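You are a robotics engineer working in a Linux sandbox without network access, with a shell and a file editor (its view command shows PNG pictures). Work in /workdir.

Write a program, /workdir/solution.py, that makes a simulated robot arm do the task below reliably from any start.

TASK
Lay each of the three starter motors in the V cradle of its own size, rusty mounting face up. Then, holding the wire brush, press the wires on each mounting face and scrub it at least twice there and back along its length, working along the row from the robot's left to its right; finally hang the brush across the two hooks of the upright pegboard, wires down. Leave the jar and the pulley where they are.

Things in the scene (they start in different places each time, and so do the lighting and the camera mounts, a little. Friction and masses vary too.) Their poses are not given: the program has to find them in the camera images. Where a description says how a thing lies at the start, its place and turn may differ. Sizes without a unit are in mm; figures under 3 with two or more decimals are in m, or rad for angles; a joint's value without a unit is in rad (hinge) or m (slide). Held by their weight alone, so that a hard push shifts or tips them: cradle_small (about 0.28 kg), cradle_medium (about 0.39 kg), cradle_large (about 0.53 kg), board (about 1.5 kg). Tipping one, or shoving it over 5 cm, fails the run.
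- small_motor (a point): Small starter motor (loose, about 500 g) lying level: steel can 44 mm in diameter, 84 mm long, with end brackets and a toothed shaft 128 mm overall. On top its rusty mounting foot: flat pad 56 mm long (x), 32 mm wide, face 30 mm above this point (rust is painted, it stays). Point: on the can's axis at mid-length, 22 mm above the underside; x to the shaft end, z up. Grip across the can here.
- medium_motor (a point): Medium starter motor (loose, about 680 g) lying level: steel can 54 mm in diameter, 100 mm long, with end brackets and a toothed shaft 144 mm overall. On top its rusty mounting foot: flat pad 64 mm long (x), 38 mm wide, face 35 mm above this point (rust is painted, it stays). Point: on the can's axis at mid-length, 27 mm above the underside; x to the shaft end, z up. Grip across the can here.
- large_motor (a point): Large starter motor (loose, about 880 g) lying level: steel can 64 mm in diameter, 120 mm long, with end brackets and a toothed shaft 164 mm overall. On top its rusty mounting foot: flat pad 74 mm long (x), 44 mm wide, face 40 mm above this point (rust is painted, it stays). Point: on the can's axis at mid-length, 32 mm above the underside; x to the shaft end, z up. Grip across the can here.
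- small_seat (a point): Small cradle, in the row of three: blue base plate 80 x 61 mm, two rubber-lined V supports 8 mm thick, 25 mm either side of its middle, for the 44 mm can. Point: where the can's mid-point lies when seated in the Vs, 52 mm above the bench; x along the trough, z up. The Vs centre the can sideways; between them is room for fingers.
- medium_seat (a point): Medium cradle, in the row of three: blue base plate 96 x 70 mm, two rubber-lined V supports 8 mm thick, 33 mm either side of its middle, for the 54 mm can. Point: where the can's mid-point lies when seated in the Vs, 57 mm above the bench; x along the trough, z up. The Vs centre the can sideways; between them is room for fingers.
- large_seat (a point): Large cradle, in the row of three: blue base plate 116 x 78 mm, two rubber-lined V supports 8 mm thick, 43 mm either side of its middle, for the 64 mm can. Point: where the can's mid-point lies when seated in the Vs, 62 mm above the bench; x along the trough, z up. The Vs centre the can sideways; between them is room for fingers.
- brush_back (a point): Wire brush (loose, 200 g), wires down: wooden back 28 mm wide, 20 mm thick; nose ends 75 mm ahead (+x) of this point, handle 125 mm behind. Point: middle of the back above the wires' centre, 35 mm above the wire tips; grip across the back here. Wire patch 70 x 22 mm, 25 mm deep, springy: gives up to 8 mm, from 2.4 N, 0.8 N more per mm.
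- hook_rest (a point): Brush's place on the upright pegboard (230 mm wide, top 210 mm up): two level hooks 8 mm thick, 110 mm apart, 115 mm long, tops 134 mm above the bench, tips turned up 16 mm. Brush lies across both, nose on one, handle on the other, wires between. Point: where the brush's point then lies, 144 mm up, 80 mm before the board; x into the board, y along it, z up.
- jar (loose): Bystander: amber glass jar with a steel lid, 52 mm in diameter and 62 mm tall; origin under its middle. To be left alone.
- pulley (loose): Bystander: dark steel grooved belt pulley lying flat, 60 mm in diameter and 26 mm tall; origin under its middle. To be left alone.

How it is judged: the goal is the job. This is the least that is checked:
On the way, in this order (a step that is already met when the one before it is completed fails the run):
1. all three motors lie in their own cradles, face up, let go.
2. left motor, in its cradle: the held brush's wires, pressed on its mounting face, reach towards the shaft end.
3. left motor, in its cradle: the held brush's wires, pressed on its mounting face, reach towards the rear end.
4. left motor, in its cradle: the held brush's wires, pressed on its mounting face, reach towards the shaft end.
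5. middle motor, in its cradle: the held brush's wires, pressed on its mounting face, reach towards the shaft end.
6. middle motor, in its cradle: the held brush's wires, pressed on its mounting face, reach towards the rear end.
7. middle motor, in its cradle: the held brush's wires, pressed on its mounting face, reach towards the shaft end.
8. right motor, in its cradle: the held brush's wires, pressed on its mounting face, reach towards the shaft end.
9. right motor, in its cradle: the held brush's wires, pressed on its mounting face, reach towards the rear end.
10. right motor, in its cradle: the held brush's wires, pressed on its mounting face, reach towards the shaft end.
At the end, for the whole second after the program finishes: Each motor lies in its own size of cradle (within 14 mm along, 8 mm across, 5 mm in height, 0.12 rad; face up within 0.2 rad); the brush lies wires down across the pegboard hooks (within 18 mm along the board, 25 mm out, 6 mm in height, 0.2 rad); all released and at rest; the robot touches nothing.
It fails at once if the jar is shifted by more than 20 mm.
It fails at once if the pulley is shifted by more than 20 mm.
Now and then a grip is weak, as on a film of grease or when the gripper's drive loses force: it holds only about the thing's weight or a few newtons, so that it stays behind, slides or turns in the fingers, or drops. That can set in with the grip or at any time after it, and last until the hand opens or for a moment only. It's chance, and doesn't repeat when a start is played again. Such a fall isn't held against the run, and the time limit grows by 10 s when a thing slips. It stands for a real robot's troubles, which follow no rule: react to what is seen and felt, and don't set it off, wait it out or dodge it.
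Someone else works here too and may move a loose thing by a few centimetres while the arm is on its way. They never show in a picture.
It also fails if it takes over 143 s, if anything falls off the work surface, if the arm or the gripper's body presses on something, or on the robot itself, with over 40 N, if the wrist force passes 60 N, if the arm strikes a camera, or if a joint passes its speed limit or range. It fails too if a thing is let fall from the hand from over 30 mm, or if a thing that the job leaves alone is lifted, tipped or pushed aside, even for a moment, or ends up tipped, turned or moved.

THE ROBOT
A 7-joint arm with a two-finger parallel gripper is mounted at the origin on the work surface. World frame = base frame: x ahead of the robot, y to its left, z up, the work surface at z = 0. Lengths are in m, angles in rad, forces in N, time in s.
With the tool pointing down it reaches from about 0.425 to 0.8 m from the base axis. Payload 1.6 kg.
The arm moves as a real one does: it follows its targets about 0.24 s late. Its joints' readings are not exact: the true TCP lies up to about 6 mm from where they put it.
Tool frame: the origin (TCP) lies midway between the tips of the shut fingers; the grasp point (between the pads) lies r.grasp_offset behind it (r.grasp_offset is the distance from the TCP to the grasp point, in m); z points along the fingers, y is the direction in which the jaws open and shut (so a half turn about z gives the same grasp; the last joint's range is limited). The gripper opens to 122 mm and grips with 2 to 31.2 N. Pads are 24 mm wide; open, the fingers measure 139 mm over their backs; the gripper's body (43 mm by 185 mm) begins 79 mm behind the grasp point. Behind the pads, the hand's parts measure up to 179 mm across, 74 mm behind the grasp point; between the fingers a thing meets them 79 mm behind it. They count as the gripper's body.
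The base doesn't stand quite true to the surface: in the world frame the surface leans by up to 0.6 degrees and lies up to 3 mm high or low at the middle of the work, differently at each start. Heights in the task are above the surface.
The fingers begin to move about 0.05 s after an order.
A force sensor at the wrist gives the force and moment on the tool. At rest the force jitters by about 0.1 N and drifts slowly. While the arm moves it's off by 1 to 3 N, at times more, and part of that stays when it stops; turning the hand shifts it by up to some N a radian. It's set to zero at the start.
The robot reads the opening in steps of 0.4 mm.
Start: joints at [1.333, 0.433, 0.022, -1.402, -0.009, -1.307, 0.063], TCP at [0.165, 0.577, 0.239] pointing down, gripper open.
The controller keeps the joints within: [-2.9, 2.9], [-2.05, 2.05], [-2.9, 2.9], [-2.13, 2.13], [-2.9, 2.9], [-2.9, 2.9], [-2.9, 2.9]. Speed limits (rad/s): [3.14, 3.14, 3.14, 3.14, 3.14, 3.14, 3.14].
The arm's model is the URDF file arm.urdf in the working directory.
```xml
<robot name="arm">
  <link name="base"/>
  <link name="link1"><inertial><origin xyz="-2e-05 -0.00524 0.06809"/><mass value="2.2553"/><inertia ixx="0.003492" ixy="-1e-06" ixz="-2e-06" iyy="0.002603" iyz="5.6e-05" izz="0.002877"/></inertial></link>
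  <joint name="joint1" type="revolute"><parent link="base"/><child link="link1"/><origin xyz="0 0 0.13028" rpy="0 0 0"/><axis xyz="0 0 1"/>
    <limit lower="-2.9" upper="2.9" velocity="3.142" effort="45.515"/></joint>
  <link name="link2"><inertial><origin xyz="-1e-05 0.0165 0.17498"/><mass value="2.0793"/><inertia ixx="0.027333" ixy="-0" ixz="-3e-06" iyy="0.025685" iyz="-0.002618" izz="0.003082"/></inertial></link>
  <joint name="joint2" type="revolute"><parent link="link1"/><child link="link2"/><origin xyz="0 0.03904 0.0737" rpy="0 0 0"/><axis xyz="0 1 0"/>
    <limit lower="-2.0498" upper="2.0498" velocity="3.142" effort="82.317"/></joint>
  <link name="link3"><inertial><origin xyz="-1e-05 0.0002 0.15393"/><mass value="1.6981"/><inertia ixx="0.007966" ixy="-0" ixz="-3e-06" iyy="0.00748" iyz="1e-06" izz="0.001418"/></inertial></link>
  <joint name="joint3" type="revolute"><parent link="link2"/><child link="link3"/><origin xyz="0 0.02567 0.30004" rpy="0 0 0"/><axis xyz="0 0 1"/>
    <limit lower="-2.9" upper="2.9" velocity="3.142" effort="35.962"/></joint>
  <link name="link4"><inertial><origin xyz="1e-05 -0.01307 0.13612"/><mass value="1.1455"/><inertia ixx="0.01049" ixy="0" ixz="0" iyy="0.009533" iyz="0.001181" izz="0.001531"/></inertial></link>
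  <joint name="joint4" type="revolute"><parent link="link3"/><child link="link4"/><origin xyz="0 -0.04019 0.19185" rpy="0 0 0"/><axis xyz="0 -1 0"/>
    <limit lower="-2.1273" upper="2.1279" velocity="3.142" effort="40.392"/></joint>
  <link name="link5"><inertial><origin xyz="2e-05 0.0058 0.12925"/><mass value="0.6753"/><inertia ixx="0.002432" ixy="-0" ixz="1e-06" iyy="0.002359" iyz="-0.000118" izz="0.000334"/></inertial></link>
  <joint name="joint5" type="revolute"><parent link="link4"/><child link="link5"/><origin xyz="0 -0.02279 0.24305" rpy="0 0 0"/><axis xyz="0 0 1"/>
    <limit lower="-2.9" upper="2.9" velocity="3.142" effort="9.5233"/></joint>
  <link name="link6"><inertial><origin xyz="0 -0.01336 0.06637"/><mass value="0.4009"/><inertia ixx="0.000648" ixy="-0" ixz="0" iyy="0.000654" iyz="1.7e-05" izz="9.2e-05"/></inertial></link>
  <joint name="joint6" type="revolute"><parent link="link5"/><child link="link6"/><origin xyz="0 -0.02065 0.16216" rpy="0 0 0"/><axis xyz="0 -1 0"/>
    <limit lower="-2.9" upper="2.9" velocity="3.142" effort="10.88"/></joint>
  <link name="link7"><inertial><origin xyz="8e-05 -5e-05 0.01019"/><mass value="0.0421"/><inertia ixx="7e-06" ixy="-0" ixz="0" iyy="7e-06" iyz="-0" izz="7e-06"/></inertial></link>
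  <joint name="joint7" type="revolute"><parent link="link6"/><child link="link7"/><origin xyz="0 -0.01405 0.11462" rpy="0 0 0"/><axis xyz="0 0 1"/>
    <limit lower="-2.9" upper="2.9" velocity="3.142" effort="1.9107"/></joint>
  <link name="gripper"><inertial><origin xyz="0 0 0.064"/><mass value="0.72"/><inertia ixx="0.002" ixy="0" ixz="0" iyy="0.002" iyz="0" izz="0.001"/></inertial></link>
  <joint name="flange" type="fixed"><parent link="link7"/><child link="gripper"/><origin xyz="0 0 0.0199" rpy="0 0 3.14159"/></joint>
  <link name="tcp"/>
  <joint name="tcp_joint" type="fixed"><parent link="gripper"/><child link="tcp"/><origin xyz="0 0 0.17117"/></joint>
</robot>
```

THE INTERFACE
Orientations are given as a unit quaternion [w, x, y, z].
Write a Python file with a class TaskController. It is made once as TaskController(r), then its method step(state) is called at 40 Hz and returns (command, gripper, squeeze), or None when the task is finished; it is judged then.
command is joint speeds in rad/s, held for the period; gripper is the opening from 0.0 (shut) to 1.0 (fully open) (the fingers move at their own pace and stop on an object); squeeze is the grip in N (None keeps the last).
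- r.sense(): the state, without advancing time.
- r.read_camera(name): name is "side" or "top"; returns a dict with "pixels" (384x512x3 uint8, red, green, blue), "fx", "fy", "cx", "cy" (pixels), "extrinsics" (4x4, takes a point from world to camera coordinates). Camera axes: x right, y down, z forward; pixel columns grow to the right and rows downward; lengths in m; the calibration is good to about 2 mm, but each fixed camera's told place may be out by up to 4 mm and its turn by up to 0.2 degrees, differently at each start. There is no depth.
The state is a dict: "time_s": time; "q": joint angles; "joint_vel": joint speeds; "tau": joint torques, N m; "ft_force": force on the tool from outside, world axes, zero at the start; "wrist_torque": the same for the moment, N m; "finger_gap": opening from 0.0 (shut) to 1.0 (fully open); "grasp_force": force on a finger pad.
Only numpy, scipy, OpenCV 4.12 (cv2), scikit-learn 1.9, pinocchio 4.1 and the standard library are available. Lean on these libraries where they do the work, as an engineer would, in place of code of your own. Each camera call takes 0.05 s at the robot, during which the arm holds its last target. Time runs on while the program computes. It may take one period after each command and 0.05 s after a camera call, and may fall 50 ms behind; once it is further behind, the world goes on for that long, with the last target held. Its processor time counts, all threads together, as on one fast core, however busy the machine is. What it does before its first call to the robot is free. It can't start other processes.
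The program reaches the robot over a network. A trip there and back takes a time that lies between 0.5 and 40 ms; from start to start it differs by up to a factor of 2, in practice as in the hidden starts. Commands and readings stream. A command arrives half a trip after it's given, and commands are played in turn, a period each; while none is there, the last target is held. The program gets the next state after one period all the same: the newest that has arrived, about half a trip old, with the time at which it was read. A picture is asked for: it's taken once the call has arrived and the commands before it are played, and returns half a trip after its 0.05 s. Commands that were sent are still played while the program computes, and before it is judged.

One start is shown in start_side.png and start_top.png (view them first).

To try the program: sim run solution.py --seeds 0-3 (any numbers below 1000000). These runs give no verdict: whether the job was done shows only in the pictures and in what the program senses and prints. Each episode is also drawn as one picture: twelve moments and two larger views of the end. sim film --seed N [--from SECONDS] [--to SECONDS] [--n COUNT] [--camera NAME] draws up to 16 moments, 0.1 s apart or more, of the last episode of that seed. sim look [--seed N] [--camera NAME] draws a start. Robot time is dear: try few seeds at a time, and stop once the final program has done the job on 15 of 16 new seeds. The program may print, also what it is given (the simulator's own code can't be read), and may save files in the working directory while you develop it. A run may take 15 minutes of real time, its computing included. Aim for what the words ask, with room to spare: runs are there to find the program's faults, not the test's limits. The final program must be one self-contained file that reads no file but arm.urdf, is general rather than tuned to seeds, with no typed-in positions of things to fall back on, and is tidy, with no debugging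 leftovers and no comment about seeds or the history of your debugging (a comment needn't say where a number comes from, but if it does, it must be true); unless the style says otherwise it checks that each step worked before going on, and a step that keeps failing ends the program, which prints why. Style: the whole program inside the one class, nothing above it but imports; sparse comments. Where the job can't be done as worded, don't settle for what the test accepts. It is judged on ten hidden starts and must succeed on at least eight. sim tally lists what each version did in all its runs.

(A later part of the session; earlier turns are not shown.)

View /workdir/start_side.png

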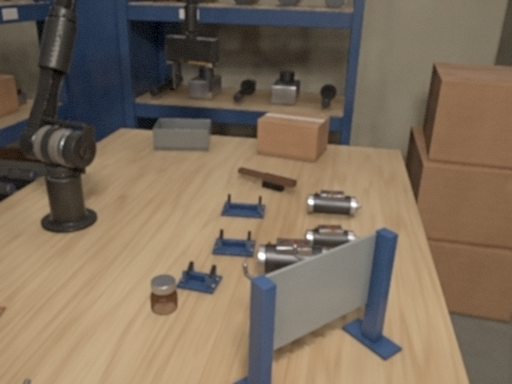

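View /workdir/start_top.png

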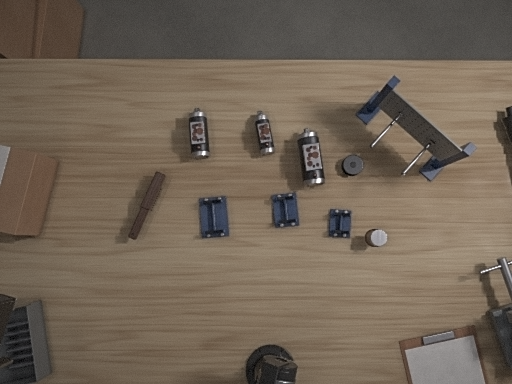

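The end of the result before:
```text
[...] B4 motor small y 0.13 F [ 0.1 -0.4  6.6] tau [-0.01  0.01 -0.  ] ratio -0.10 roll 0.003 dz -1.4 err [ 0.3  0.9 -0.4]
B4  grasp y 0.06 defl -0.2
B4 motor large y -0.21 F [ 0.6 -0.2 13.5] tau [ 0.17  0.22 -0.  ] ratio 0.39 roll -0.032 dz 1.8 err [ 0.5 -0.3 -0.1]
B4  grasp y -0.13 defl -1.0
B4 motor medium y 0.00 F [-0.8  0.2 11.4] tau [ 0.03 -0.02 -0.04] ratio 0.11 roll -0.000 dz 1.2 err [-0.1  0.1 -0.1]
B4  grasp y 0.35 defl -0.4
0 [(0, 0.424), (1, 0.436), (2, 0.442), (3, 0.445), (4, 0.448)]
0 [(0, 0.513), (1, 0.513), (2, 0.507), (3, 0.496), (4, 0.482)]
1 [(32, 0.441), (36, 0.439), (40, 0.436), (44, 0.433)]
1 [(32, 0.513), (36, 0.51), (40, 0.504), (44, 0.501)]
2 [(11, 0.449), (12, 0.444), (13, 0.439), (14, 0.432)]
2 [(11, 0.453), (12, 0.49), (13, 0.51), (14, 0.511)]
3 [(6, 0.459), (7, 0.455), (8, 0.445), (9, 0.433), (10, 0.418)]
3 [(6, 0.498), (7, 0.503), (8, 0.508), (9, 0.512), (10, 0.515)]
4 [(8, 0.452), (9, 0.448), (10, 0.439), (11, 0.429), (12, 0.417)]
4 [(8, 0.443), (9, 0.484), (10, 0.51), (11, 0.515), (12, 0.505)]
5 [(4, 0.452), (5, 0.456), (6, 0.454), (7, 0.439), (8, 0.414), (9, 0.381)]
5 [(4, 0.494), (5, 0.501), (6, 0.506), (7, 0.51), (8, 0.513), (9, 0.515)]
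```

```bash
cd /workdir; cat > e3.py <<'E'
from ed import Ed
e=Ed()
e.rep("BODY_TOP = 0.156","BODY_TOP = 0.160")
e.rep("((0, 0, 0.1175), (0.0215, 0.0925, 0.0385))","((0, 0, 0.1195), (0.0215, 0.0925, 0.0405))")
e.rep("""        points = np.vstack([rows[:, :3] - step, rows[:, :3] + step])""","""        middle = rows[:, :3] - rows[:, 3:6] * view["bleed"] / view["focal"]
        points = np.vstack([middle - step, middle + step])""")
e.rep("""        clear = self.uncovered(view, self.arm_parts() + self.hand""","""        view["bleed"] = 1.0 if camera == "side" else 0.0  # pixels by which blur narrows dark things
        clear = self.uncovered(view, self.arm_parts() + self.hand""")
e.rep("(0.007, 1, 0.012, 1, 0.07, 1)","(0.008, 1, 0.012, 1, 0.07, 1)")
e.fn('fit','''
    def fit(self, view, name, pose):
        if not name.startswith("motor"):
            return self.refine(view, name, pose)
        on_bench = pose[2] < self.MOTORS[name.split()[1]]["radius"] + 0.005
        for _ in range(2):
            pose, match = self.refine(view, name, pose, (0, 1, 3, 5) if on_bench else (0, 3))
        if not on_bench:
            # The Vs centre the can, so the rust pattern's sideways offset gives the roll.
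            rolls = [pose + (0, 0, 0, roll, 0, 0) for roll in np.arange(-15, 16) * 0.012]
            likeness = [self.rust(view, name, rolled) @ self.rust_prints[name] for rolled in rolls]
            if max(likeness) > 0.7:
                return rolls[np.argmax(likeness)], max(match, self.first_match[name])
        return pose, match

    def rust(self, view, name, pose):
        """The pattern on a mounting face as a unit vector."""
        spec, frame = self.MOTORS[name.split()[1]], self.frame(pose)
        points = self.grid(0.5, 0.0625) * np.r_[np.subtract(spec["pad"], 0.008), 0] + (0, 0, spec["radius"] + self.FOOT)
        values = self.sample(view, view["sharp"], points @ frame.rotation.T + frame.translation)[:, (0, 2)]
        values = (values - values.mean(0)) / (values.std(0) + 1e-6)
        return values.ravel() / np.sqrt(values.size)
''')
e.rep("        self.align_side_camera()\n","""        self.rust_prints = {name: self.rust(view, name, self.things[name]) for name in sized if "motor" in name}
        self.align_side_camera()
""")
e.rep("self.things, self.first_match = {}, {}","self.things, self.first_match, self.rust_prints = {}, {}, {}")
e.rep("""self.forces.append(state["ft_force"][2])""","""self.wrenches.append(np.r_[state["ft_force"], state["wrist_torque"]])""")
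e.rep("self.forces = deque","self.wrenches = deque")
e.fn('force','''
    def wrench(self, count=10):
        return np.mean(list(self.wrenches)[-count:], axis=0)

    def force(self, count=10):
        return self.wrench(count)[2]
''')
e.rep("""        touched = yield from self.set_down(hand)
""","""        hanging = self.wrench(5)
        touched = yield from self.set_down(hand)
        # A can that has caught on one flank of the Vs twists the hand: ease it towards the middle.
        load = self.wrench(4) - hanging
        twist = (load[3:] + np.cross(self.BODY_TOP * hand.rotation[:, 2], load[:3])) @ hand.rotation[:, 0]
        if touched and abs(twist) > 0.3 * self.MOTORS[size]["radius"] * load[2]:
            yield from self.move(self.goal - np.r_[np.copysign(0.003, twist) * hand.rotation[:2, 1], np.zeros(5)])
            yield from self.wait(0.35)
""")
e.save()
E
python e3.py; cat > t5.py <<'E'
from sh import *
for n in('B1','B2','B3','B4'):
    S=shots(n);c,v=setup(S[0]);th=S[1]['things'];pr={k:c.rust(v,k,th[k]) for k in th if k[0]=='m'};o=[]
    for s in S:
        if s['cam']=='side' and s['held']:
            c,v=setup(s);c.brush_slipped();o.append('%s %.2f'%c.dbg[:2])
        if s['tag'].endswith('stand_back.wait'):
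            c,v=setup(s);c.rust_prints=pr;c.survey(v);print(n,s['st']['time_s']//1,['%.3f %.2f'%(c.things[k][3],c.rust(v,k,c.things[k])@pr[k]) for k in pr])
    print(*o)
E
python t5.py
cat > inj.py <<'E'
    def close_on(s,name,*a):
        yield from super().close_on(name,*a); s.ng=getattr(s,'ng',0)+1; s.tg=s.state['time_s']
        if name=='brush' and not hasattr(s,'tb'): s.tb=s.tg
def INJECT(s,out):
    t=s.state['time_s']
    if not hasattr(s,'plan'):
        rng=np.random.default_rng()
        s.plan=PLAN(rng); s.weak=None; print('plan',s.plan)
    for p in s.plan:
        k,delay,sq,dur=p
        if s.held and ((k=='b' and hasattr(s,'tb') and t>s.tb+delay) or (k==getattr(s,'ng',0) and t>s.tg+delay)):
            s.weak=(sq,t+dur); s.plan.remove(p); print('inject',round(t,1),s.held,s.tag); break
    if s.weak and (t>s.weak[1] or out[1]>.2): s.weak=None
    return (out[0],out[1],s.weak[0]) if s.weak else out
_st=TaskController.step
def _step(s,st):
    if getattr(s,'weak',None) and st['grasp_force']>.3: st=dict(st,grasp_force=31.)
    return _st(s,st)
TaskController.step=_step
PLAN=lambda g:[(int(g.integers(1,4)),round(g.uniform(0,3.5),1),round(g.uniform(2,3.5),1),99),('b',round(g.uniform(0,30),1),2,99)]
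E
./go.sh 5-8 inj.py; python t6.py 5 6 7 8
```

```text
B1 38.0 ['-0.052 0.97', '0.136 0.95', '0.086 0.97']
B1 83.0 ['-0.043 0.97', '0.131 0.96', '0.089 0.98']
[ -0.9   1.6 -21.2] 0.44 [-1.6  0.6  2.1] 0.51 [-0.8  0.8  8.3] 0.44 [-1.2  3.6 -9.4] 0.40 [-1.7  2.   4.5] 0.46 [-2.   1.9 -1.5] 0.48 [-0.7 -0.2  4.9] 0.38
B2 39.0 ['0.120 0.97', '0.005 0.97', '0.018 0.96']
B2 52.0 ['-0.029 0.98', '0.005 0.97', '0.019 0.96']
B2 97.0 ['-0.044 0.98', '0.004 0.98', '0.026 0.97']
[  0.7   1.9 -15.5] 0.50 [  0.8   2.1 -21.1] 0.50 [  2.1   2.6 -12.7] 0.47 [  2.5   3.1 -11.6] 0.44 [0.9 1.3 2.4] 0.41 [1.6 1.2 4.8] 0.42 [ 2.8  1.5 -1.3] 0.40
B3 41.0 ['-0.037 0.98', '0.031 0.97', '-0.039 0.96']
B3 97.0 ['-0.040 0.98', '0.022 0.97', '-0.039 0.96']
[-1.4 -3.2 14.5] 0.42 [ -0.    1.4 -28. ] 0.47 [ 0.2 -4.5 51. ] 0.47 [-0.6 -2.  28. ] 0.47 [ -0.3   3.7 -23.5] 0.44 [ -1.6   3.5 -24. ] 0.43 [ 1.4 -2.6 29.9] 0.42 [-3.2  1.4 19.1] 0.46 [-2.5  2.1  9.5] 0.43 [-9.8  1.9  0.3] 0.43
B4 39.0 ['0.049 0.96', '-0.053 0.98', '0.003 0.97']
B4 83.0 ['0.044 0.96', '-0.044 0.98', '0.007 0.97']
[-0.9  0.9  6. ] 0.50 [0.2 1.2 0.6] 0.50 [-0.   0.4  5.9] 0.48 [-0.3  0.7  3.4] 0.46 [0.3 0.8 0.1] 0.45 [ 0.7  1.1 -2.1] 0.44 [ 1.9 -1.5  1.2] 0.42
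seed 5: ran (103.58 s, 3.68 s of it while the program computed)
  peaks : {'wrist_N': 24.58, 'joint_speed': 0.61}
    plan [(3, 2.3, 3.3, 99), ('b', 14.8, 2, 99)]
    Trying to pick up the medium motor: it slipped on lifting.
    inject 66.2 brush scrub.stroke
    Trying to scrub the small motor: the brush gave way in the fingers.
    Done: motors seated and scrubbed, brush on its hooks.
    motor large [-0.958  0.     0.     0.05   0.     0.   ]
    motor medium [-0.391 -0.     0.    -0.037 -0.     0.   ]
    motor small [-2.481 -0.     0.     0.022  0.     0.   ]
    brush [-1.37   5.911  0.     0.    -0.     0.006]
seed 6: ran (98.07 s, 2.87 s of it while the program computed)
  peaks : {'wrist_N': 24.13, 'joint_speed': 0.53}
    plan [(2, 2.4, 2.2, 99), ('b', 16.7, 2, 99)]
    inject 24.1 motor large seat.carry.settle
    inject 62.3 brush scrub.stroke
    Trying to scrub the large motor: the brush gave way in the fingers.
    Done: motors seated and scrubbed, brush on its hooks.
    motor large [ 2.277 -0.     0.    -0.007 -0.     0.   ]
    motor medium [-0.481 -0.     0.    -0.048  0.     0.   ]
    motor small [-0.619 -0.     0.    -0.006 -0.     0.   ]
    brush [ 0.565  3.35   0.     0.    -0.     0.01 ]
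seed 7: ran (99.82 s, 2.98 s of it while the program computed)
  peaks : {'wrist_N': 22.01, 'joint_speed': 0.55}
    plan [(2, 2.4, 2.7, 99), ('b', 10.9, 2, 99)]
    inject 24.1 motor large seat.carry.settle
    inject 57.5 brush scrub.move
    Trying to scrub the medium motor: the brush gave way in the fingers.
    Done: motors seated and scrubbed, brush on its hooks.
    motor large [1.672 0.    0.    0.024 0.    0.   ]
    motor medium [1.519 0.    0.    0.004 0.    0.   ]
    motor small [-0.84  -0.     0.     0.042 -0.     0.   ]
    brush [ 0.968  4.218  0.     0.    -0.     0.001]
seed 8: ran (97.3 s, 3.12 s of it while the program computed)
  peaks : {'wrist_N': 9.34, 'joint_speed': 0.53}; upsets: ['starter_small was moved 16 mm at 2.6 s']
    plan [(1, 2.3, 3.3, 99), ('b', 20.2, 2, 99)]
    Trying to pick up the small motor: it has moved.
    inject 13.1 motor small seat.carry.settle
    inject 65.8 brush scrub.move
    Trying to scrub the medium motor: the brush gave way in the fingers.
    Done: motors seated and scrubbed, brush on its hooks.
    motor large [ 0.144  0.     0.    -0.011 -0.     0.   ]
    motor medium [-0.233 -0.     0.    -0.035  0.     0.   ]
    motor small [ 0.017 -0.     0.    -0.029  0.     0.   ]
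    brush [ 0.488  3.682  0.     0.    -0.     0.016]
seed 5 drawn, picture: /workdir/pics/film_24_5.png
seed 6 drawn, picture: /workdir/pics/film_24_6.png
seed 7 drawn, picture: /workdir/pics/film_24_7.png
seed 8 drawn, picture: /workdir/pics/film_24_8.png
4 run
Traceback (most recent call last):
  File "/workdir/t6.py", line 3, in <module>
    L,S,N=pickle.load(open(f'data/run{n}.pkl','rb'));c,v=setup(S[-1]);c.survey(v)
                                                                      ~~~~~~~~^^^
  File "/workdir/solution.py", line 558, in survey
    pose, match = self.fit(view, name, pose)
                  ~~~~~~~~^^^^^^^^^^^^^^^^^^
  File "/workdir/solution.py", line 682, in fit
    likeness = [self.rust(view, name, rolled) @ self.rust_prints[name] for rolled in rolls]
                                                ~~~~~~~~~~~~~~~~^^^^^^
KeyError: 'motor large'
```

```bash
cd /workdir; for s in 5 6 7 8; do cp data/run$s.pkl data/runC$s.pkl; done; python pl.py 5 27 45; cp pics/b.png pics/a.png; python pl.py 6 21 29;cp pics/b.png pics/c.png; python pl.py 7 55 70
```

View /workdir/pics/a.png

View /workdir/pics/c.png

View /workdir/pics/b.png

```text
29.6 shift [ 0.5 -1.6  6.8] pick.settle 0.33
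29.6 locate motor medium True [ 0.666 -0.028  0.027 -0.017  0.     0.018] moved 0.2
29.6 grasp motor medium [0.   0.   0.   0.   0.05 0.  ] [0.054 0.076] 0.00s
36.0 shift [ 0.7 -1.5  6.8] pick.settle 0.33
36.0 locate motor medium True [ 0.664 -0.026  0.027 -0.022  0.     0.01 ] moved 1.9
36.0 grasp motor medium [0.   0.   0.   0.   0.05 0.  ] [0.054 0.076] 0.00s
42.5 shift [-0.9 -2.3  6.8] seat.carry.settle 0.27
24.8 shift [-1.  -2.7  6.8] seat.carry.settle 0.34
28.7 shift [ 0.1 -2.2  6.8] pick.settle 0.28
28.7 locate motor small True [ 0.675 -0.139  0.022  0.005  0.    -0.14 ] moved 0.7
28.7 grasp motor small [0.   0.   0.   0.   0.05 0.  ] [0.044 0.066] 0.00s
58.3 inhand False [ -2.    4.5 -15.8] 0.56 0.57
60.1 shift [-2.7 -1.6  8.7] scrub.carry.settle 0.41
60.1 inhand False [ -1.    3.4 -16.1] 0.56 0.56
69.1 inhand True [ -1.4  12.3 -20. ] 0.51 0.52
69.8 inhand False [ -0.2   0.  -12.4] 0.52 0.52
```

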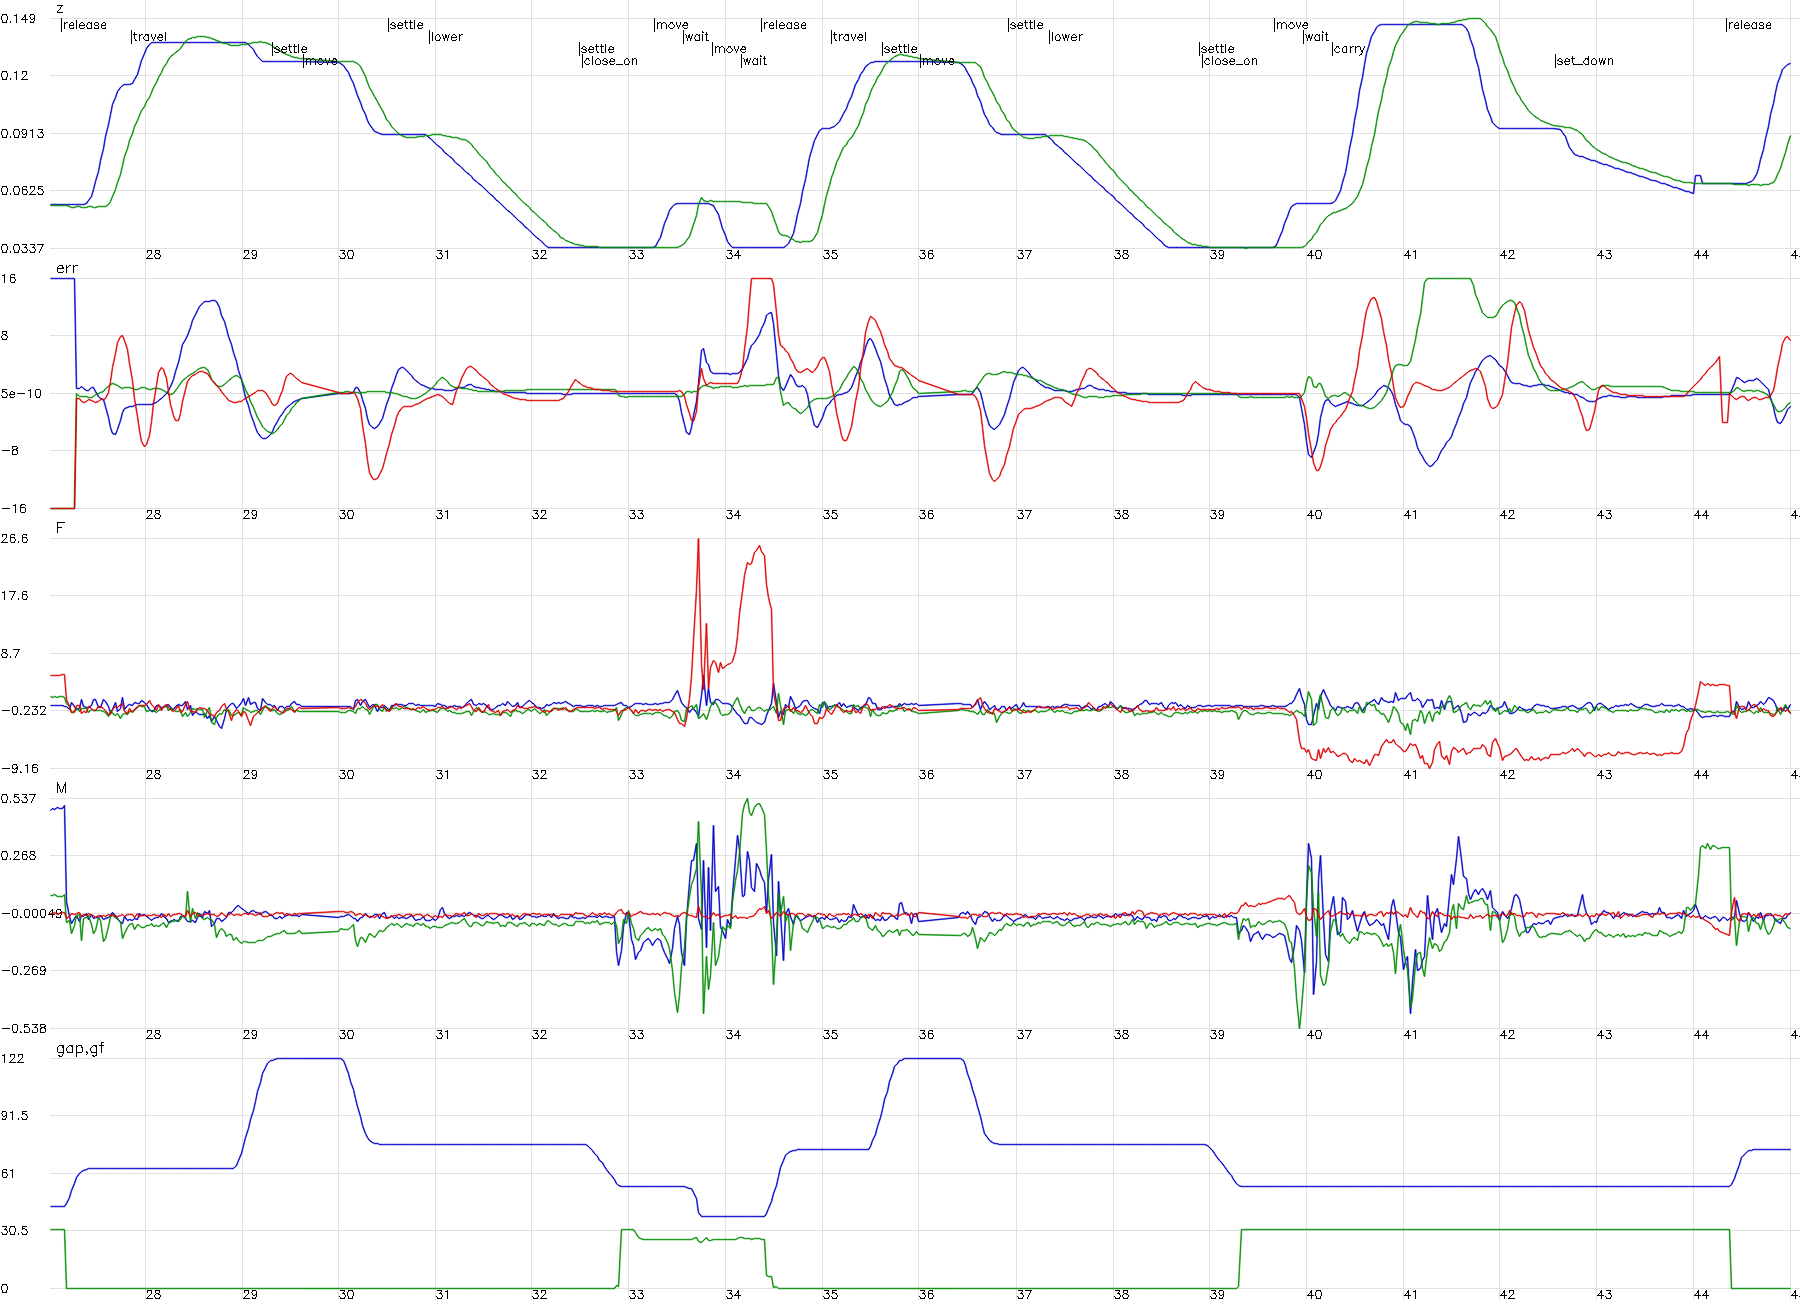

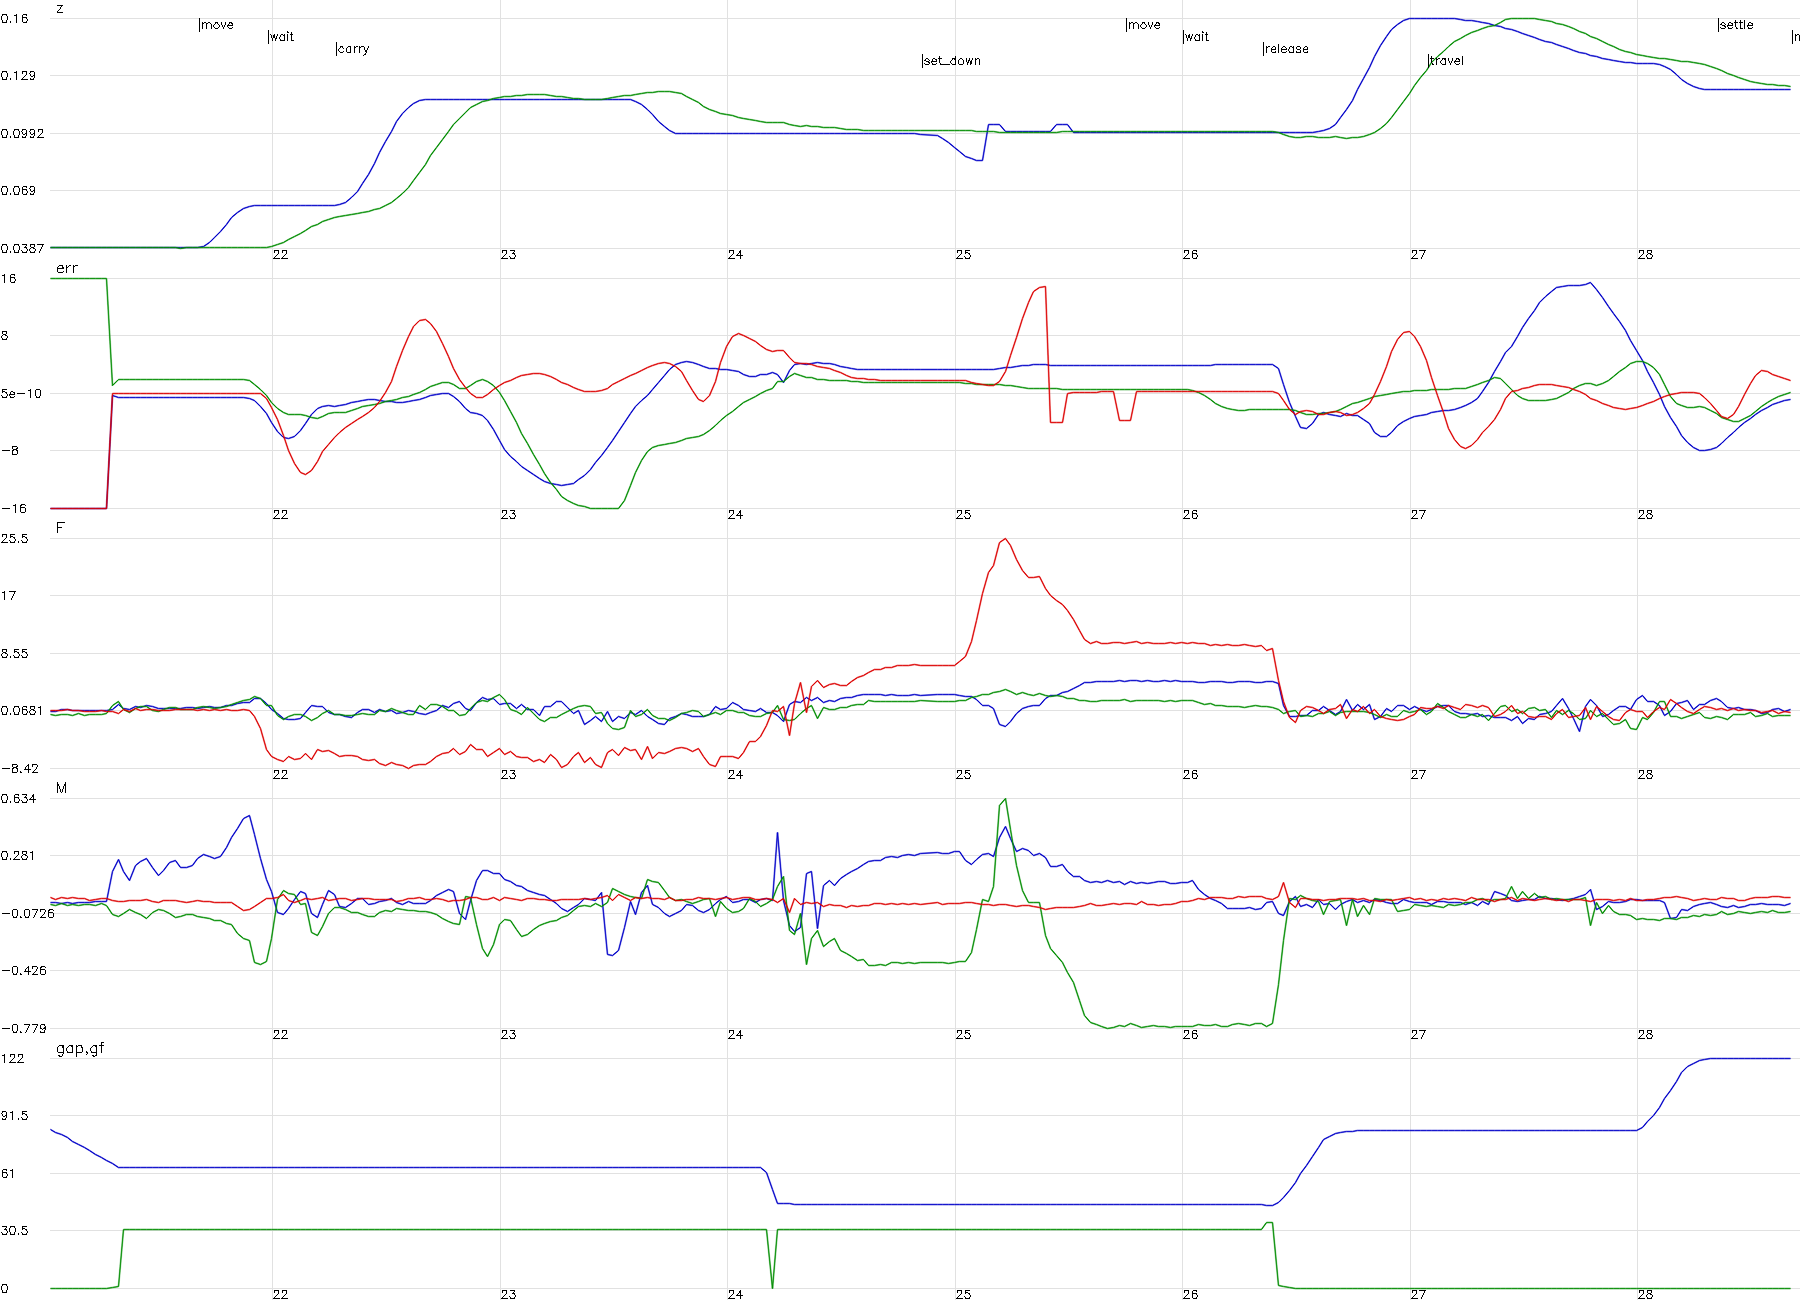

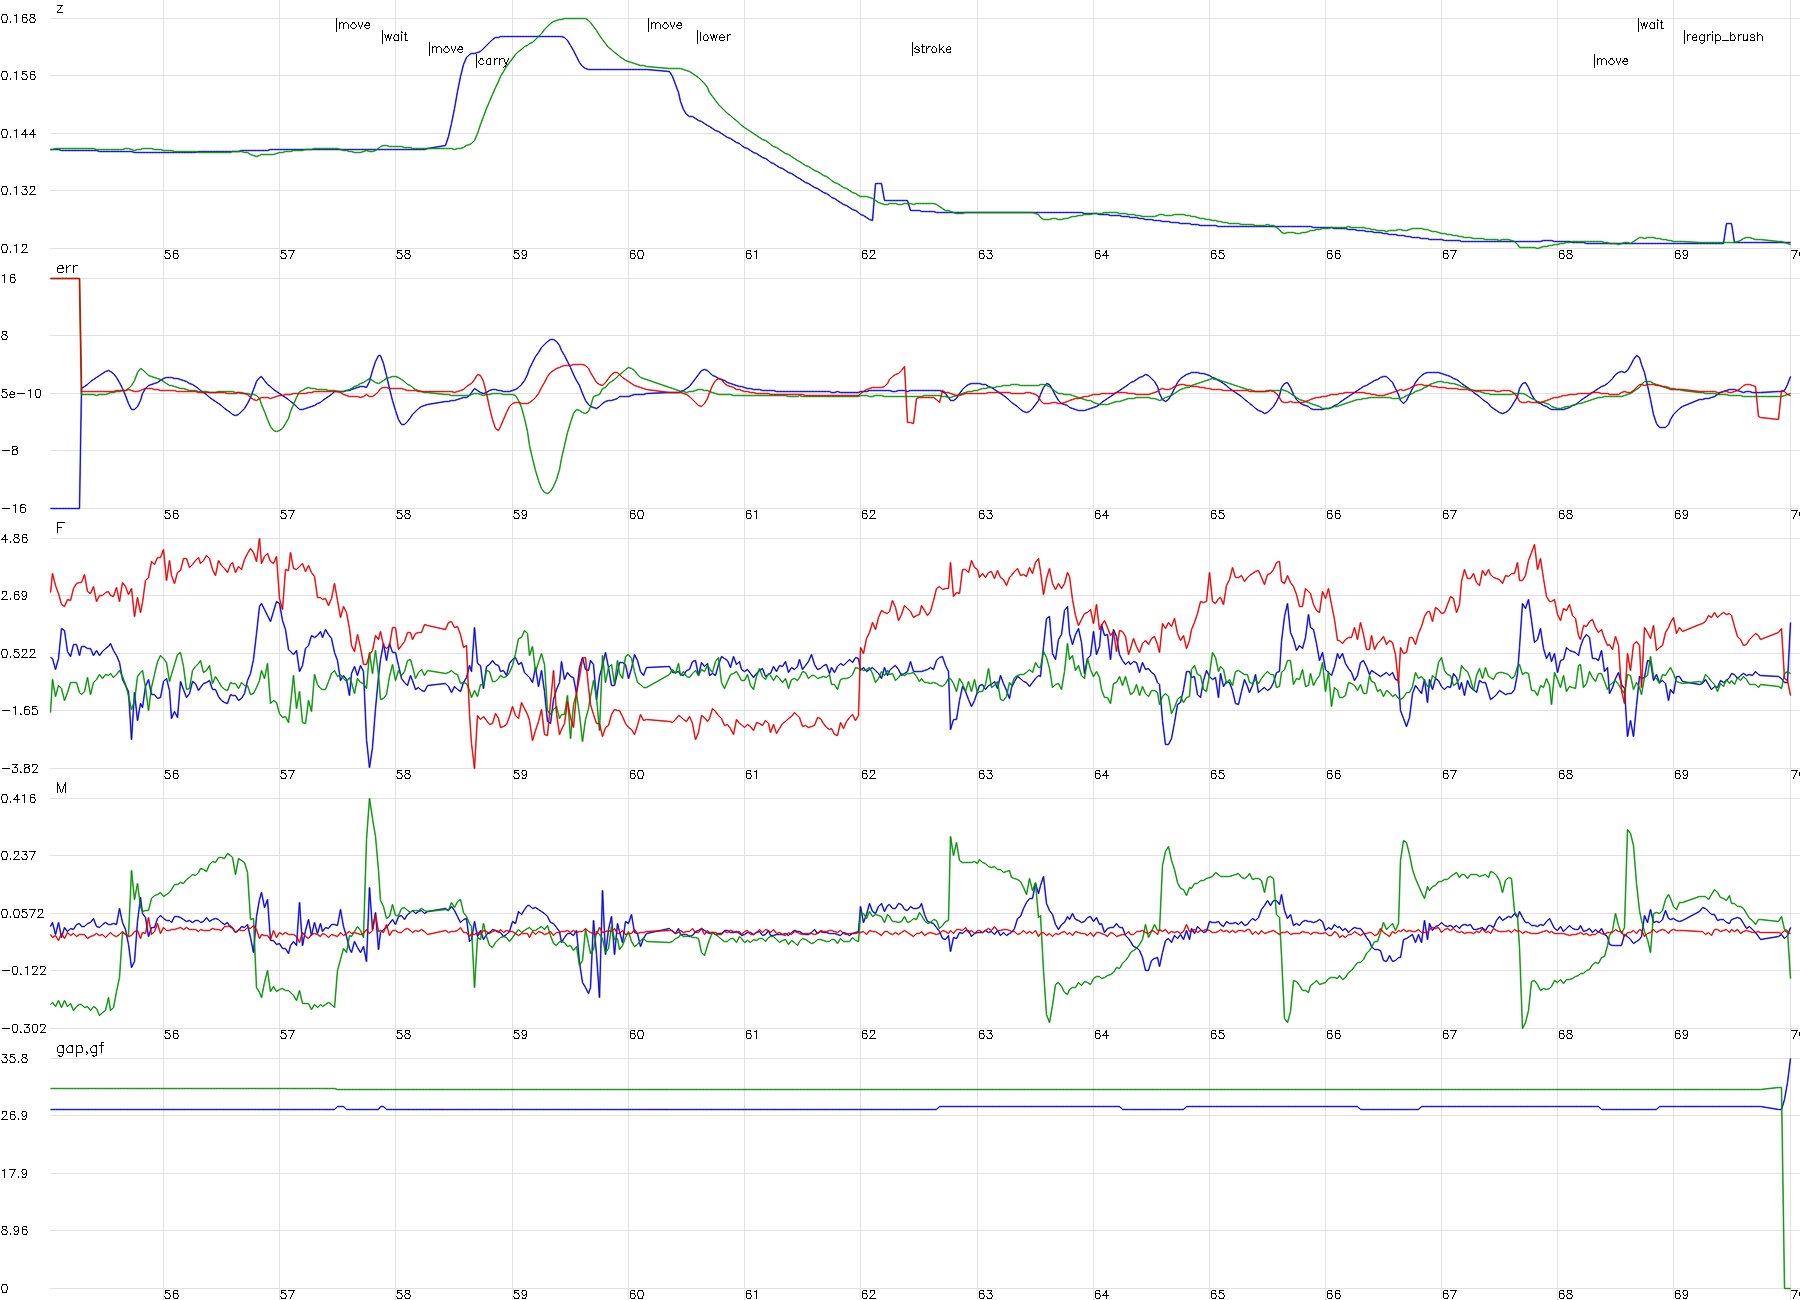

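```bash
cd /workdir; cat > e4.py <<'E'
from ed import Ed
e=Ed()
e.rep("""        self.rust_prints = {name: self.rust(view, name, self.things[name]) for name in sized if "motor" in name}
""","""        self.rust_prints = {name: self.rust(view, name, self.things[name] * (1, 1, 1, 0, 0, 1))
                            for name in sized if name.startswith("motor")}
""")
e.rep("""            for size in sorted(todo, key=lambda s: -self.things[f"motor {s}"][1]):
""","""            todo.sort(key=lambda size: -self.things[f"motor {size}"][1])
            for size in min(itertools.permutations(todo), key=self.overflights):
""")
e.rep("    def seated(",'''    def overflights(self, order):
        """How often a motor would be carried over another one."""
        places, count = {size: self.things[f"motor {size}"][:2] for size in self.MOTORS}, 0
        for size in order:
            path = np.linspace(places.pop(size), self.things[f"cradle {size}"][:2], 20)
            count += sum((abs(path - place) < (0.15, 0.07)).all(1).any() for place in places.values())
            places[size] = path[-1]
        return count

    def seated(''')
e.fn('pick','''
    def pick(self, name):
        # Hover just beyond the thing with the elbow swung aside: the camera then sees both it and the hand.
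        x, y, z, _, _, yaw = self.things[name]
        elbow = np.copysign(np.interp(np.hypot(x, y), (0.47, 0.60), (0, 1.1)), 0.02 - y)
        yield from self.travel(np.array([x + 0.035, y, z + 0.1, 0, 0.12, self.half_turn(yaw), elbow]), self.OPENING)
        yield from self.settle()
        view = self.picture("top")
        self.find_hand(view)
        if name in self.survey(view, name):
            yield from self.stand_back()
            return "it is not where it was"
        if np.hypot(*(self.things[name][:2] - (x, y))) > 0.012:
            return "it has moved"

        grip, width, self.jaws = self.plan_grasp(name, elbow)
        grasp = self.aim(self.frame(self.things[name]) * grip, elbow)
        entry = grasp + (0.03 + width / 2) * self.way_out(grasp)
        if abs(grasp[3]) > 0.3:
            yield from self.move(entry + 0.08 * self.UP)
        yield from self.move(entry)
        yield from self.settle()
        if (yield from self.lower(grasp[2] + (0 if self.bench_known else 0.008), 0.045, 5, way=self.way_out(grasp))):
            yield from self.move(entry + 0.01 * self.UP)
            yield from self.stand_back()
            return "a finger met something"
        if not self.bench_known:
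            yield from self.touch_bench()
            grasp = self.aim(self.frame(self.things[name]) * grip, elbow)
            yield from self.move(grasp)
        yield from self.settle()
        yield from self.close_on(name, grip, width)
        if abs(self.grip_width - width) > 0.005 or not self.gripping():
            yield from self.release()
            return "the grip is wrong or weak"
        yield from self.move(grasp + 0.024 * self.UP, until=self.slipping)
        yield from self.wait(0.4)
        if self.slipping() or not self.bearing():
            if self.bearing():
                yield from self.lower(grasp[2], 0.03, 0, self.tare)
            yield from self.release()
            return "it slipped on lifting"
''')
e.fn('touch_bench','''
    def touch_bench(self):
        if not (yield from self.lower(-0.004, 0.02, 3, way=self.way_out(self.goal))):
            raise RuntimeError("the fingers do not meet the bench")
        self.shift[2] = self.corners(self.hand, self.hand_shape(self.jaws))[:, 2].min()
        self.bench_known = True
        self.update_shift()
''')
e.fn('seat','''
    def seat(self, size):
        name, radius = f"motor {size}", self.MOTORS[size]["radius"]
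        hand = self.placing(name, self.grip)
        yield from self.carry(hand, 0.03)
        if self.jaws_gave() and self.bearing():
            # The fingers have caught it by the mounting foot, so it hangs lower.
            self.grip, self.grip_width = self.grip * self.frame([0, 0, radius + 0.002, 0, 0, 0]), self.gap()
            hand = self.placing(name, self.grip)
            yield from self.carry(hand, 0.03)
        if self.jaws_gave():
            yield from self.release()
            return "it fell out of the hand"
        hanging = self.wrench(5)
        touched = yield from self.set_down(hand)
        # A can that has caught on one flank of the Vs twists the hand: ease it towards the middle.
        load = self.wrench(4) - hanging
        twist = (load[3:] + np.cross(self.BODY_TOP * hand.rotation[:, 2], load[:3])) @ hand.rotation[:, 0]
        if touched and abs(twist) > 0.3 * radius * load[2]:
            yield from self.move(self.goal - np.r_[np.copysign(0.003, twist) * hand.rotation[:2, 1], np.zeros(5)])
            yield from self.wait(0.35)
        self.things[name] = self.pose_of(hand * self.grip.inverse())
        yield from self.release()
        if not touched:
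            return "it did not meet the cradle"
''')
e.fn('carry','''
    def carry(self, hand, height):
        yield from self.travel(self.aim(hand) + height * self.UP, until=self.jaws_gave)
        yield from self.settle()
        self.find_hand(self.picture("top"))

    def carry_brush(self, frame, height):
        if not self.held:
            yield from self.insist("pick up the brush", self.pick, "brush")
        yield from self.carry(self.hand_for(frame), height)
        if self.empty():
            yield from self.release()
            yield from self.stand_back()
        return self.held

    def hand_for(self, frame, grip=None):
        """The hand's frame that puts a held thing at a frame, end for end if the wrist needs that."""
        grip = self.grip if grip is None else grip
        return frame * grip if grip.rotation[0, 0] > 0 else frame * self.frame([0, 0, 0, 0, 0, np.pi]) * grip
''')
e.rep("""        if not self.held:
            yield from self.insist("pick up the brush", self.pick, "brush")
        face = self.on_face(size)
        yield from self.carry(face * self.grip, 0.02)
        if not self.held:
            yield from self.stand_back()
""","""        face = self.on_face(size)
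        if not (yield from self.carry_brush(face, 0.02)):
""")
e.rep("""        if not self.held:
            yield from self.insist("pick up the brush", self.pick, "brush")
        rest = self""","""        rest = self""")
e.rep("""        yield from self.carry(leaning * self.grip, 0.05)
        if not self.held:
            yield from self.stand_back()
""","""        if not (yield from self.carry_brush(leaning, 0.05)):
""")
e.rep("self.set_down(leaning * self.grip)","self.set_down(self.hand_for(leaning))")
e.rep("middle, free = self.aim(face * self.grip), self.force()","middle, free = self.aim(self.hand_for(face)), self.force()")
e.rep("def hang_brush(self, nearest)","def hang_brush(self)");e.rep("self.hang_brush, size)","self.hang_brush)")
e.fn('regrip_brush','''
    def regrip_brush(self, face):
        """Stands the brush on a mounting face and takes a fresh grip."""
        yield from self.set_down(self.hand_for(face))
        self.brush_slipped()
        along = face.actInv(self.as_seen(self.hand) * self.grip.inverse()).translation[0]
        self.jaws, self.squeeze = self.BRUSH_WIDTH + 0.016, self.SQUEEZE
        yield from self.wait(0.3)
        yield from self.move(self.aim(self.hand_for(face * self.frame([along, 0, 0, 0, 0, 0]), self.planned_grip)))
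        yield from self.settle()
        yield from self.close_on("brush", self.planned_grip, self.BRUSH_WIDTH)
''')
e.fn('set_down','''
    def set_down(self, hand):
        """Lowers the held thing until its weight is borne; returns whether it met anything."""
        place, weight = self.aim(hand), self.weight(self.held)
        free = min(self.force(), self.tare - 0.6 * weight)
        above = place + (self.goal[2] - place[2]) * self.UP
        sizeable = any(abs(above - self.goal) > (0.004, 0.004, 1, 0.03, 0.03, 0.03, 1))
        yield from self.move(above)
        if sizeable:
            yield from self.settle()
        touched = yield from self.lower(place[2] - 0.014, 0.016, weight + 0.5, free, brisk_above=place[2] + 0.008)
        if touched and self.goal[2] > place[2] + 0.011 and not self.jaws_gave():
            # It hangs askew: a light grip lets it turn level on the way down.
            self.squeeze = 0.5 * weight + 1.5
            yield from self.lower(place[2], 0.016, weight + 10, free)
        return touched
''')
e.fn('lower','''
    def lower(self, height, speed, threshold, base=None, way=UP, brisk_above=1.0):
        """Descends to a height; returns True, with the push eased off, if something is met first."""
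        base, linger = self.force() if base is None else base, 12
        while linger:
            drop = speed * self.DT * (2 if self.goal[2] > brisk_above else 1)
            if self.force(3) - base > threshold:
                touch = self.hand.translation[2]
                for back in (10 * drop,) * 3 + (0,):
                    yield self.servo(self.goal + (touch + back - self.goal[2]) * way / way[2])
                yield from self.wait(0.2)
                return True
            linger -= self.goal[2] < height + 1e-6
            yield self.servo(self.goal - np.clip(self.goal[2] - height, 0, drop * way[2]) * way / way[2])
        return False

    def way_out(self, pose):
        """The most nearly upward direction that does not move the jaws sideways."""
        across = self.frame(pose).rotation[:, 1]
        way = self.UP[:3] - across[2] * across
        return np.r_[way / np.linalg.norm(way), 0, 0, 0, 0]
''')
e.fn('release','''
    def release(self):
        self.jaws = min(self.full_width + 0.02, self.OPENING)
        self.held, self.squeeze = None, self.SQUEEZE
        yield from self.wait(0.15 + (self.jaws - self.gap()) / 0.18)
        yield from self.move(self.goal + 0.06 * self.way_out(self.goal))
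''')
e.rep("        self.held, self.grip, self.planned_grip, self.grip_width = name, grip, grip, self.gap()","""        self.held, self.grip, self.planned_grip = name, grip, grip
        self.grip_width, self.full_width = self.gap(), width""")
e.rep("self.planned_grip = self.grip_width = None","self.planned_grip = self.grip_width = self.full_width = None")
e.fn('gripping','''
    def gripping(self):
        return self.state["grasp_force"] > 0.88 * self.SQUEEZE and not self.empty()

    def bearing(self):
        return self.tare - self.force(6) > 0.4 * self.weight(self.held) and not self.empty()

    def jaws_gave(self):
        return self.gap() < self.grip_width - 0.005
''')
e.rep("self.gap() < self.grip_width - 0.0015","self.gap() < self.grip_width - 0.002")
e.rep("points = np.vstack([points, points + (0, 0, 0.05)])","points = np.vstack([points, points + 0.05 * self.way_out(self.pose_of(hand))[:3]])")
e.rep("""            grip = self.frame(hold) * self.frame([0, 0, 0, 0, pitch, 0])
""","""            grip = self.frame(hold) * self.frame([0, 0, 0, 0, pitch, turn])
""")
e.rep("""        thing = self.frame(self.things[name])
        if name""","""        thing = self.frame(self.things[name])
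        turn = np.pi if thing.rotation[0, 0] < -0.1 else 0.0
        if name""")
e.rep("""            stops = [self.on_face(s) * self.frame([-0.046""","""            stops = [self.on_face(s) * self.frame([-0.046""")
e.rep("""            if cost < best and abs(hold[3]) < 1 and not all(self.reachable(self.aim(stop * grip)) for stop in stops):
                cost += 15""","""            if cost < best and abs(hold[3]) < 1:
                cost += 15 * (not all(self.reachable(self.aim(self.hand_for(stop, grip))) for stop in stops))""")
e.fn('placing','''
    def placing(self, name, grip):
        """The hand's frame that seats a motor as nearly face up as there is room for."""
        seat, ignore = self.destination(name), {name, name.replace("motor", "cradle")}
        upright = self.hand_for(seat, grip)
        across = seat.rotation.T @ upright.rotation[:, 1]
        tilt = np.arctan2(across[2], across[1])
        if abs(tilt) < 0.3:
            return upright
        for lean in np.arange(9, 0, -1) * 0.1 * np.sign(tilt):
            hand = seat * self.frame([0, 0, 0, lean - tilt, 0, 0]) * seat.actInv(upright)
            if self.crowding(hand, self.grip_width + 0.02, 0, ignore) < 12:
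                break
        return hand
''')
e.rep("""        for size in self.MOTORS:
            self.track_cradle(view, size)
        return missing
""","""        for size in self.MOTORS:
            self.track_cradle(view, size)
        for name in found:
            self.prop_up(view, name)
        return missing

    def prop_up(self, view, name):
        \"\"\"Raises and tilts a thing that cannot be lying flat on the bench because others are under it.\"\"\"
        flat, (centre, half) = self.things[name], self.shape(name)[0]
        if flat[2] > 0.04:
            return
        line = np.outer(np.linspace(-0.125, 0.075, 21) if name == "brush" else np.linspace(-1, 1, 15) * half[0], (1, 0, 0))
        others = [other for other in self.things.keys() - {name, "brush"}
                  if np.linalg.norm(self.things[other][:2] - flat[:2]) < 0.2]
        for z, pitch in itertools.product(flat[2] + np.arange(30) * 0.004, sorted(np.arange(-6, 7) * 0.1, key=abs)):
            pose = self.along_ray(view, flat, z) + (0, 0, 0, 0, pitch, 0)
            axis = line @ self.frame(pose).rotation.T + pose[:3]
            if axis[:, 2].min() > half[2] - 0.003 and all(
                    self.distances(axis[2:-2], other).min() > half[2] - 0.006 for other in others):
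                self.things[name] = pose
                return
""")
e.rep("(centre, half) = self.things[name], self.shape(name)[0]","half = self.things[name], self.shape(name)[0][1]")
e.rep("""        missing = []
        while lost:
            name = lost.pop(0)
            if not self.locate(view, name, lost) and name.startswith(("motor", "brush")):
                missing.append(name)
""","""        found, missing = [], []
        while lost:
            name = lost.pop(0)
            located = self.locate(view, name, lost)
            if name not in ("jar", "pulley"):
                (found if located else missing).append(name)
""")
e.rep("""            ((side * (half - 0.017), 0, -seat / 2), (0.004, width - 0.004, seat / 2)) for side in (-1, 1)]""","""            ((side * (half - 0.017), y, top / 2 - seat), (0.004, 0.007, top / 2)) for side in (-1, 1)
            for y, top in ((-radius - 0.002, seat - 0.006), (0, 0.024), (radius + 0.002, seat - 0.006))]""")
e.save()
E
python e4.py; sed -i 's/side=c.side_shift.copy(),/side=c.side_shift.copy(),pr=c.rust_prints,/' devtail.py; sed -i "s/c.planned_grip=c.grip;/c.planned_grip=c.grip;c.rust_prints=s.get('pr');/" sh.py
sed -i '$d' inj.py; cp inj.py inj0.py; echo "PLAN=lambda g:[(int(g.integers(1,4)),round(g.uniform(1.2,2.1),1),2,99)]" >> inj.py
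./go.sh 9-12 inj.py; python t6.py 9 10 11 12
```

```text
seed 9: ran (111.97 s, 3.52 s of it while the program computed)
  peaks : {'wrist_N': 8.2, 'joint_speed': 0.54}; upsets: ['starter_small was moved 22 mm at 17.6 s']
    plan [(3, 1.6, 2, 99)]
    inject 36.2 motor small seat.carry.travel.move
    Trying to seat the small motor: it fell out of the hand.
    Done: motors seated and scrubbed, brush on its hooks.
    motor large [-0.376  0.     0.    -0.037  0.     0.   ]
    motor medium [-0.141  0.     0.    -0.023 -0.     0.   ]
    motor small [ 0.558 -0.     0.     0.007  0.     0.   ]
    brush [ 0.047  3.311  0.     0.    -0.     0.01 ]
seed 10: ran (67.09 s, 3.96 s of it while the program computed)
  peaks : {'wrist_N': 10.31, 'joint_speed': 0.53}
    plan [(2, 2.1, 2, 99)]
    inject 24.2 motor medium seat.carry.travel.move
    Trying to seat the medium motor: it fell out of the hand.
    Trying to pick up the medium motor: a finger met something.
    Trying to pick up the medium motor: a finger met something.
    Trying to pick up the medium motor: a finger met something.
    Trying to pick up the medium motor: a finger met something.
    Trying to pick up the medium motor: a finger met something.
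    Giving up: cannot pick up the medium motor.
    motor large [-0.058  0.     0.    -0.048 -0.     0.   ]
    motor medium [-65.068  65.898   2.      1.821   0.4    -0.21 ]
    motor small [245.657 117.067 -30.     -0.001   0.     -0.102]
    brush [ 392.513  470.841 -109.       0.       0.      -0.703]
seed 11: ran (97.12 s, 2.91 s of it while the program computed)
  peaks : {'wrist_N': 10.06, 'joint_speed': 0.6}
    plan [(1, 1.2, 2, 99)]
    inject 11.3 motor medium seat.carry.travel.move
    Trying to seat the medium motor: it fell out of the hand.
    Done: motors seated and scrubbed, brush on its hooks.
    motor large [-1.082  0.     0.    -0.018 -0.     0.   ]
    motor medium [ 0.774  0.     0.    -0.067  0.     0.   ]
    motor small [-0.148  0.     0.    -0.118 -0.     0.   ]
    brush [ 2.15   3.666  0.     0.    -0.     0.02 ]
seed 12: ran (1.45 s, 0.05 s of it while the program computed)
  peaks : {'wrist_N': 0.18, 'joint_speed': 0.0}
    Giving up: cannot find the board.
seed 9 drawn, picture: /workdir/pics/film_28_9.png
seed 10 drawn, picture: /workdir/pics/film_28_10.png
seed 11 drawn, picture: /workdir/pics/film_28_11.png
4 run
9  grasp y 0.22 defl 0.2
9 motor medium y 0.02 F [-0.4 -0.1 11.5] tau [-0.13  0.03  0.  ] ratio -0.43 roll -0.023 dz -0.6 err [ 0.4 -2.3 -0.3]
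9  grasp y 0.09 defl 2.4
9 motor large y 0.14 F [ 0.   0.2 13.2] tau [-0.16  0.13 -0.1 ] ratio -0.38 roll -0.038 dz -0.8 err [ 0.4  0.7 -0.2]
9  grasp y -0.06 defl -1.0
9 motor small y -0.12 F [-0.1 -0.4  0.4] tau [ 0.06 -0.01  0.  ] ratio 7.17 roll 0.006 dz 33.7 err [0.9 0.2 1.7]
9  grasp y -0.10 defl 0.4
9 motor small y -0.14 F [-0.4  0.4 10.4] tau [-0.04 -0.06  0.02] ratio -0.16 roll 0.006 dz 1.9 err [ 0.2  0.3 -0.1]
9  grasp y -0.14 defl 1.0
9 motor small y -0.14 F [-0.3 -0.2 11. ] tau [-0.03 -0.01 -0.02] ratio -0.14 roll 0.006 dz -0.1 err [ 0.6 -1.9 -0.5]
9  grasp y 0.35 defl -0.4
10  grasp y 0.23 defl 0.7
10 motor large y 0.10 F [-1.2  0.2 16.1] tau [0.09 0.08 0.  ] ratio 0.17 roll -0.040 dz -2.1 err [-0.2 -0.1 -0. ]
10  grasp y 0.05 defl -0.0
10 motor medium y -0.01 F [-0.1  0.2  0.5] tau [-0.02 -0.01  0.  ] ratio -1.66 roll 1.851 dz 54.4 err [0.3 1.7 0.8]
11  grasp y 0.20 defl 0.8
11 motor medium y 0.15 F [0.2 0.6 0.4] tau [-0.08  0.05 -0.  ] ratio -6.62 roll -0.069 dz 42.2 err [-0.1  1.8  0.2]
11  grasp y 0.19 defl 0.4
11 motor medium y -0.17 F [-1.1 -0.  14.1] tau [-0.11 -0.05 -0.02] ratio -0.28 roll -0.069 dz -1.7 err [-0.2 -2.8 -0.2]
11  grasp y 0.02 defl 1.0
11 motor small y 0.15 F [-0.   0.   9.3] tau [-0.06  0.08 -0.  ] ratio -0.29 roll -0.128 dz -2.5 err [ 0.2  0.  -0.1]
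11  grasp y -0.08 defl 0.8
11 motor large y -0.04 F [-0.2 -0.1 13.9] tau [-0.15  0.06  0.  ] ratio -0.34 roll -0.018 dz -0.9 err [ 0.2 -2.7 -0.1]
11  grasp y 0.26 defl 0.2
Traceback (most recent call last):
  File "/workdir/t6.py", line 3, in <module>
    L,S,N=pickle.load(open(f'data/run{n}.pkl','rb'));c,v=setup(S[-1]);c.survey(v)
                                                                      ~~~~~~~~^^^
  File "/workdir/solution.py", line 621, in survey
    self.track_cradle(view, size)
    ~~~~~~~~~~~~~~~~~^^^^^^^^^^^^
  File "/workdir/solution.py", line 645, in track_cradle
    pose = self.things[name]
           ~~~~~~~~~~~^^^^^^
KeyError: 'cradle small'
```

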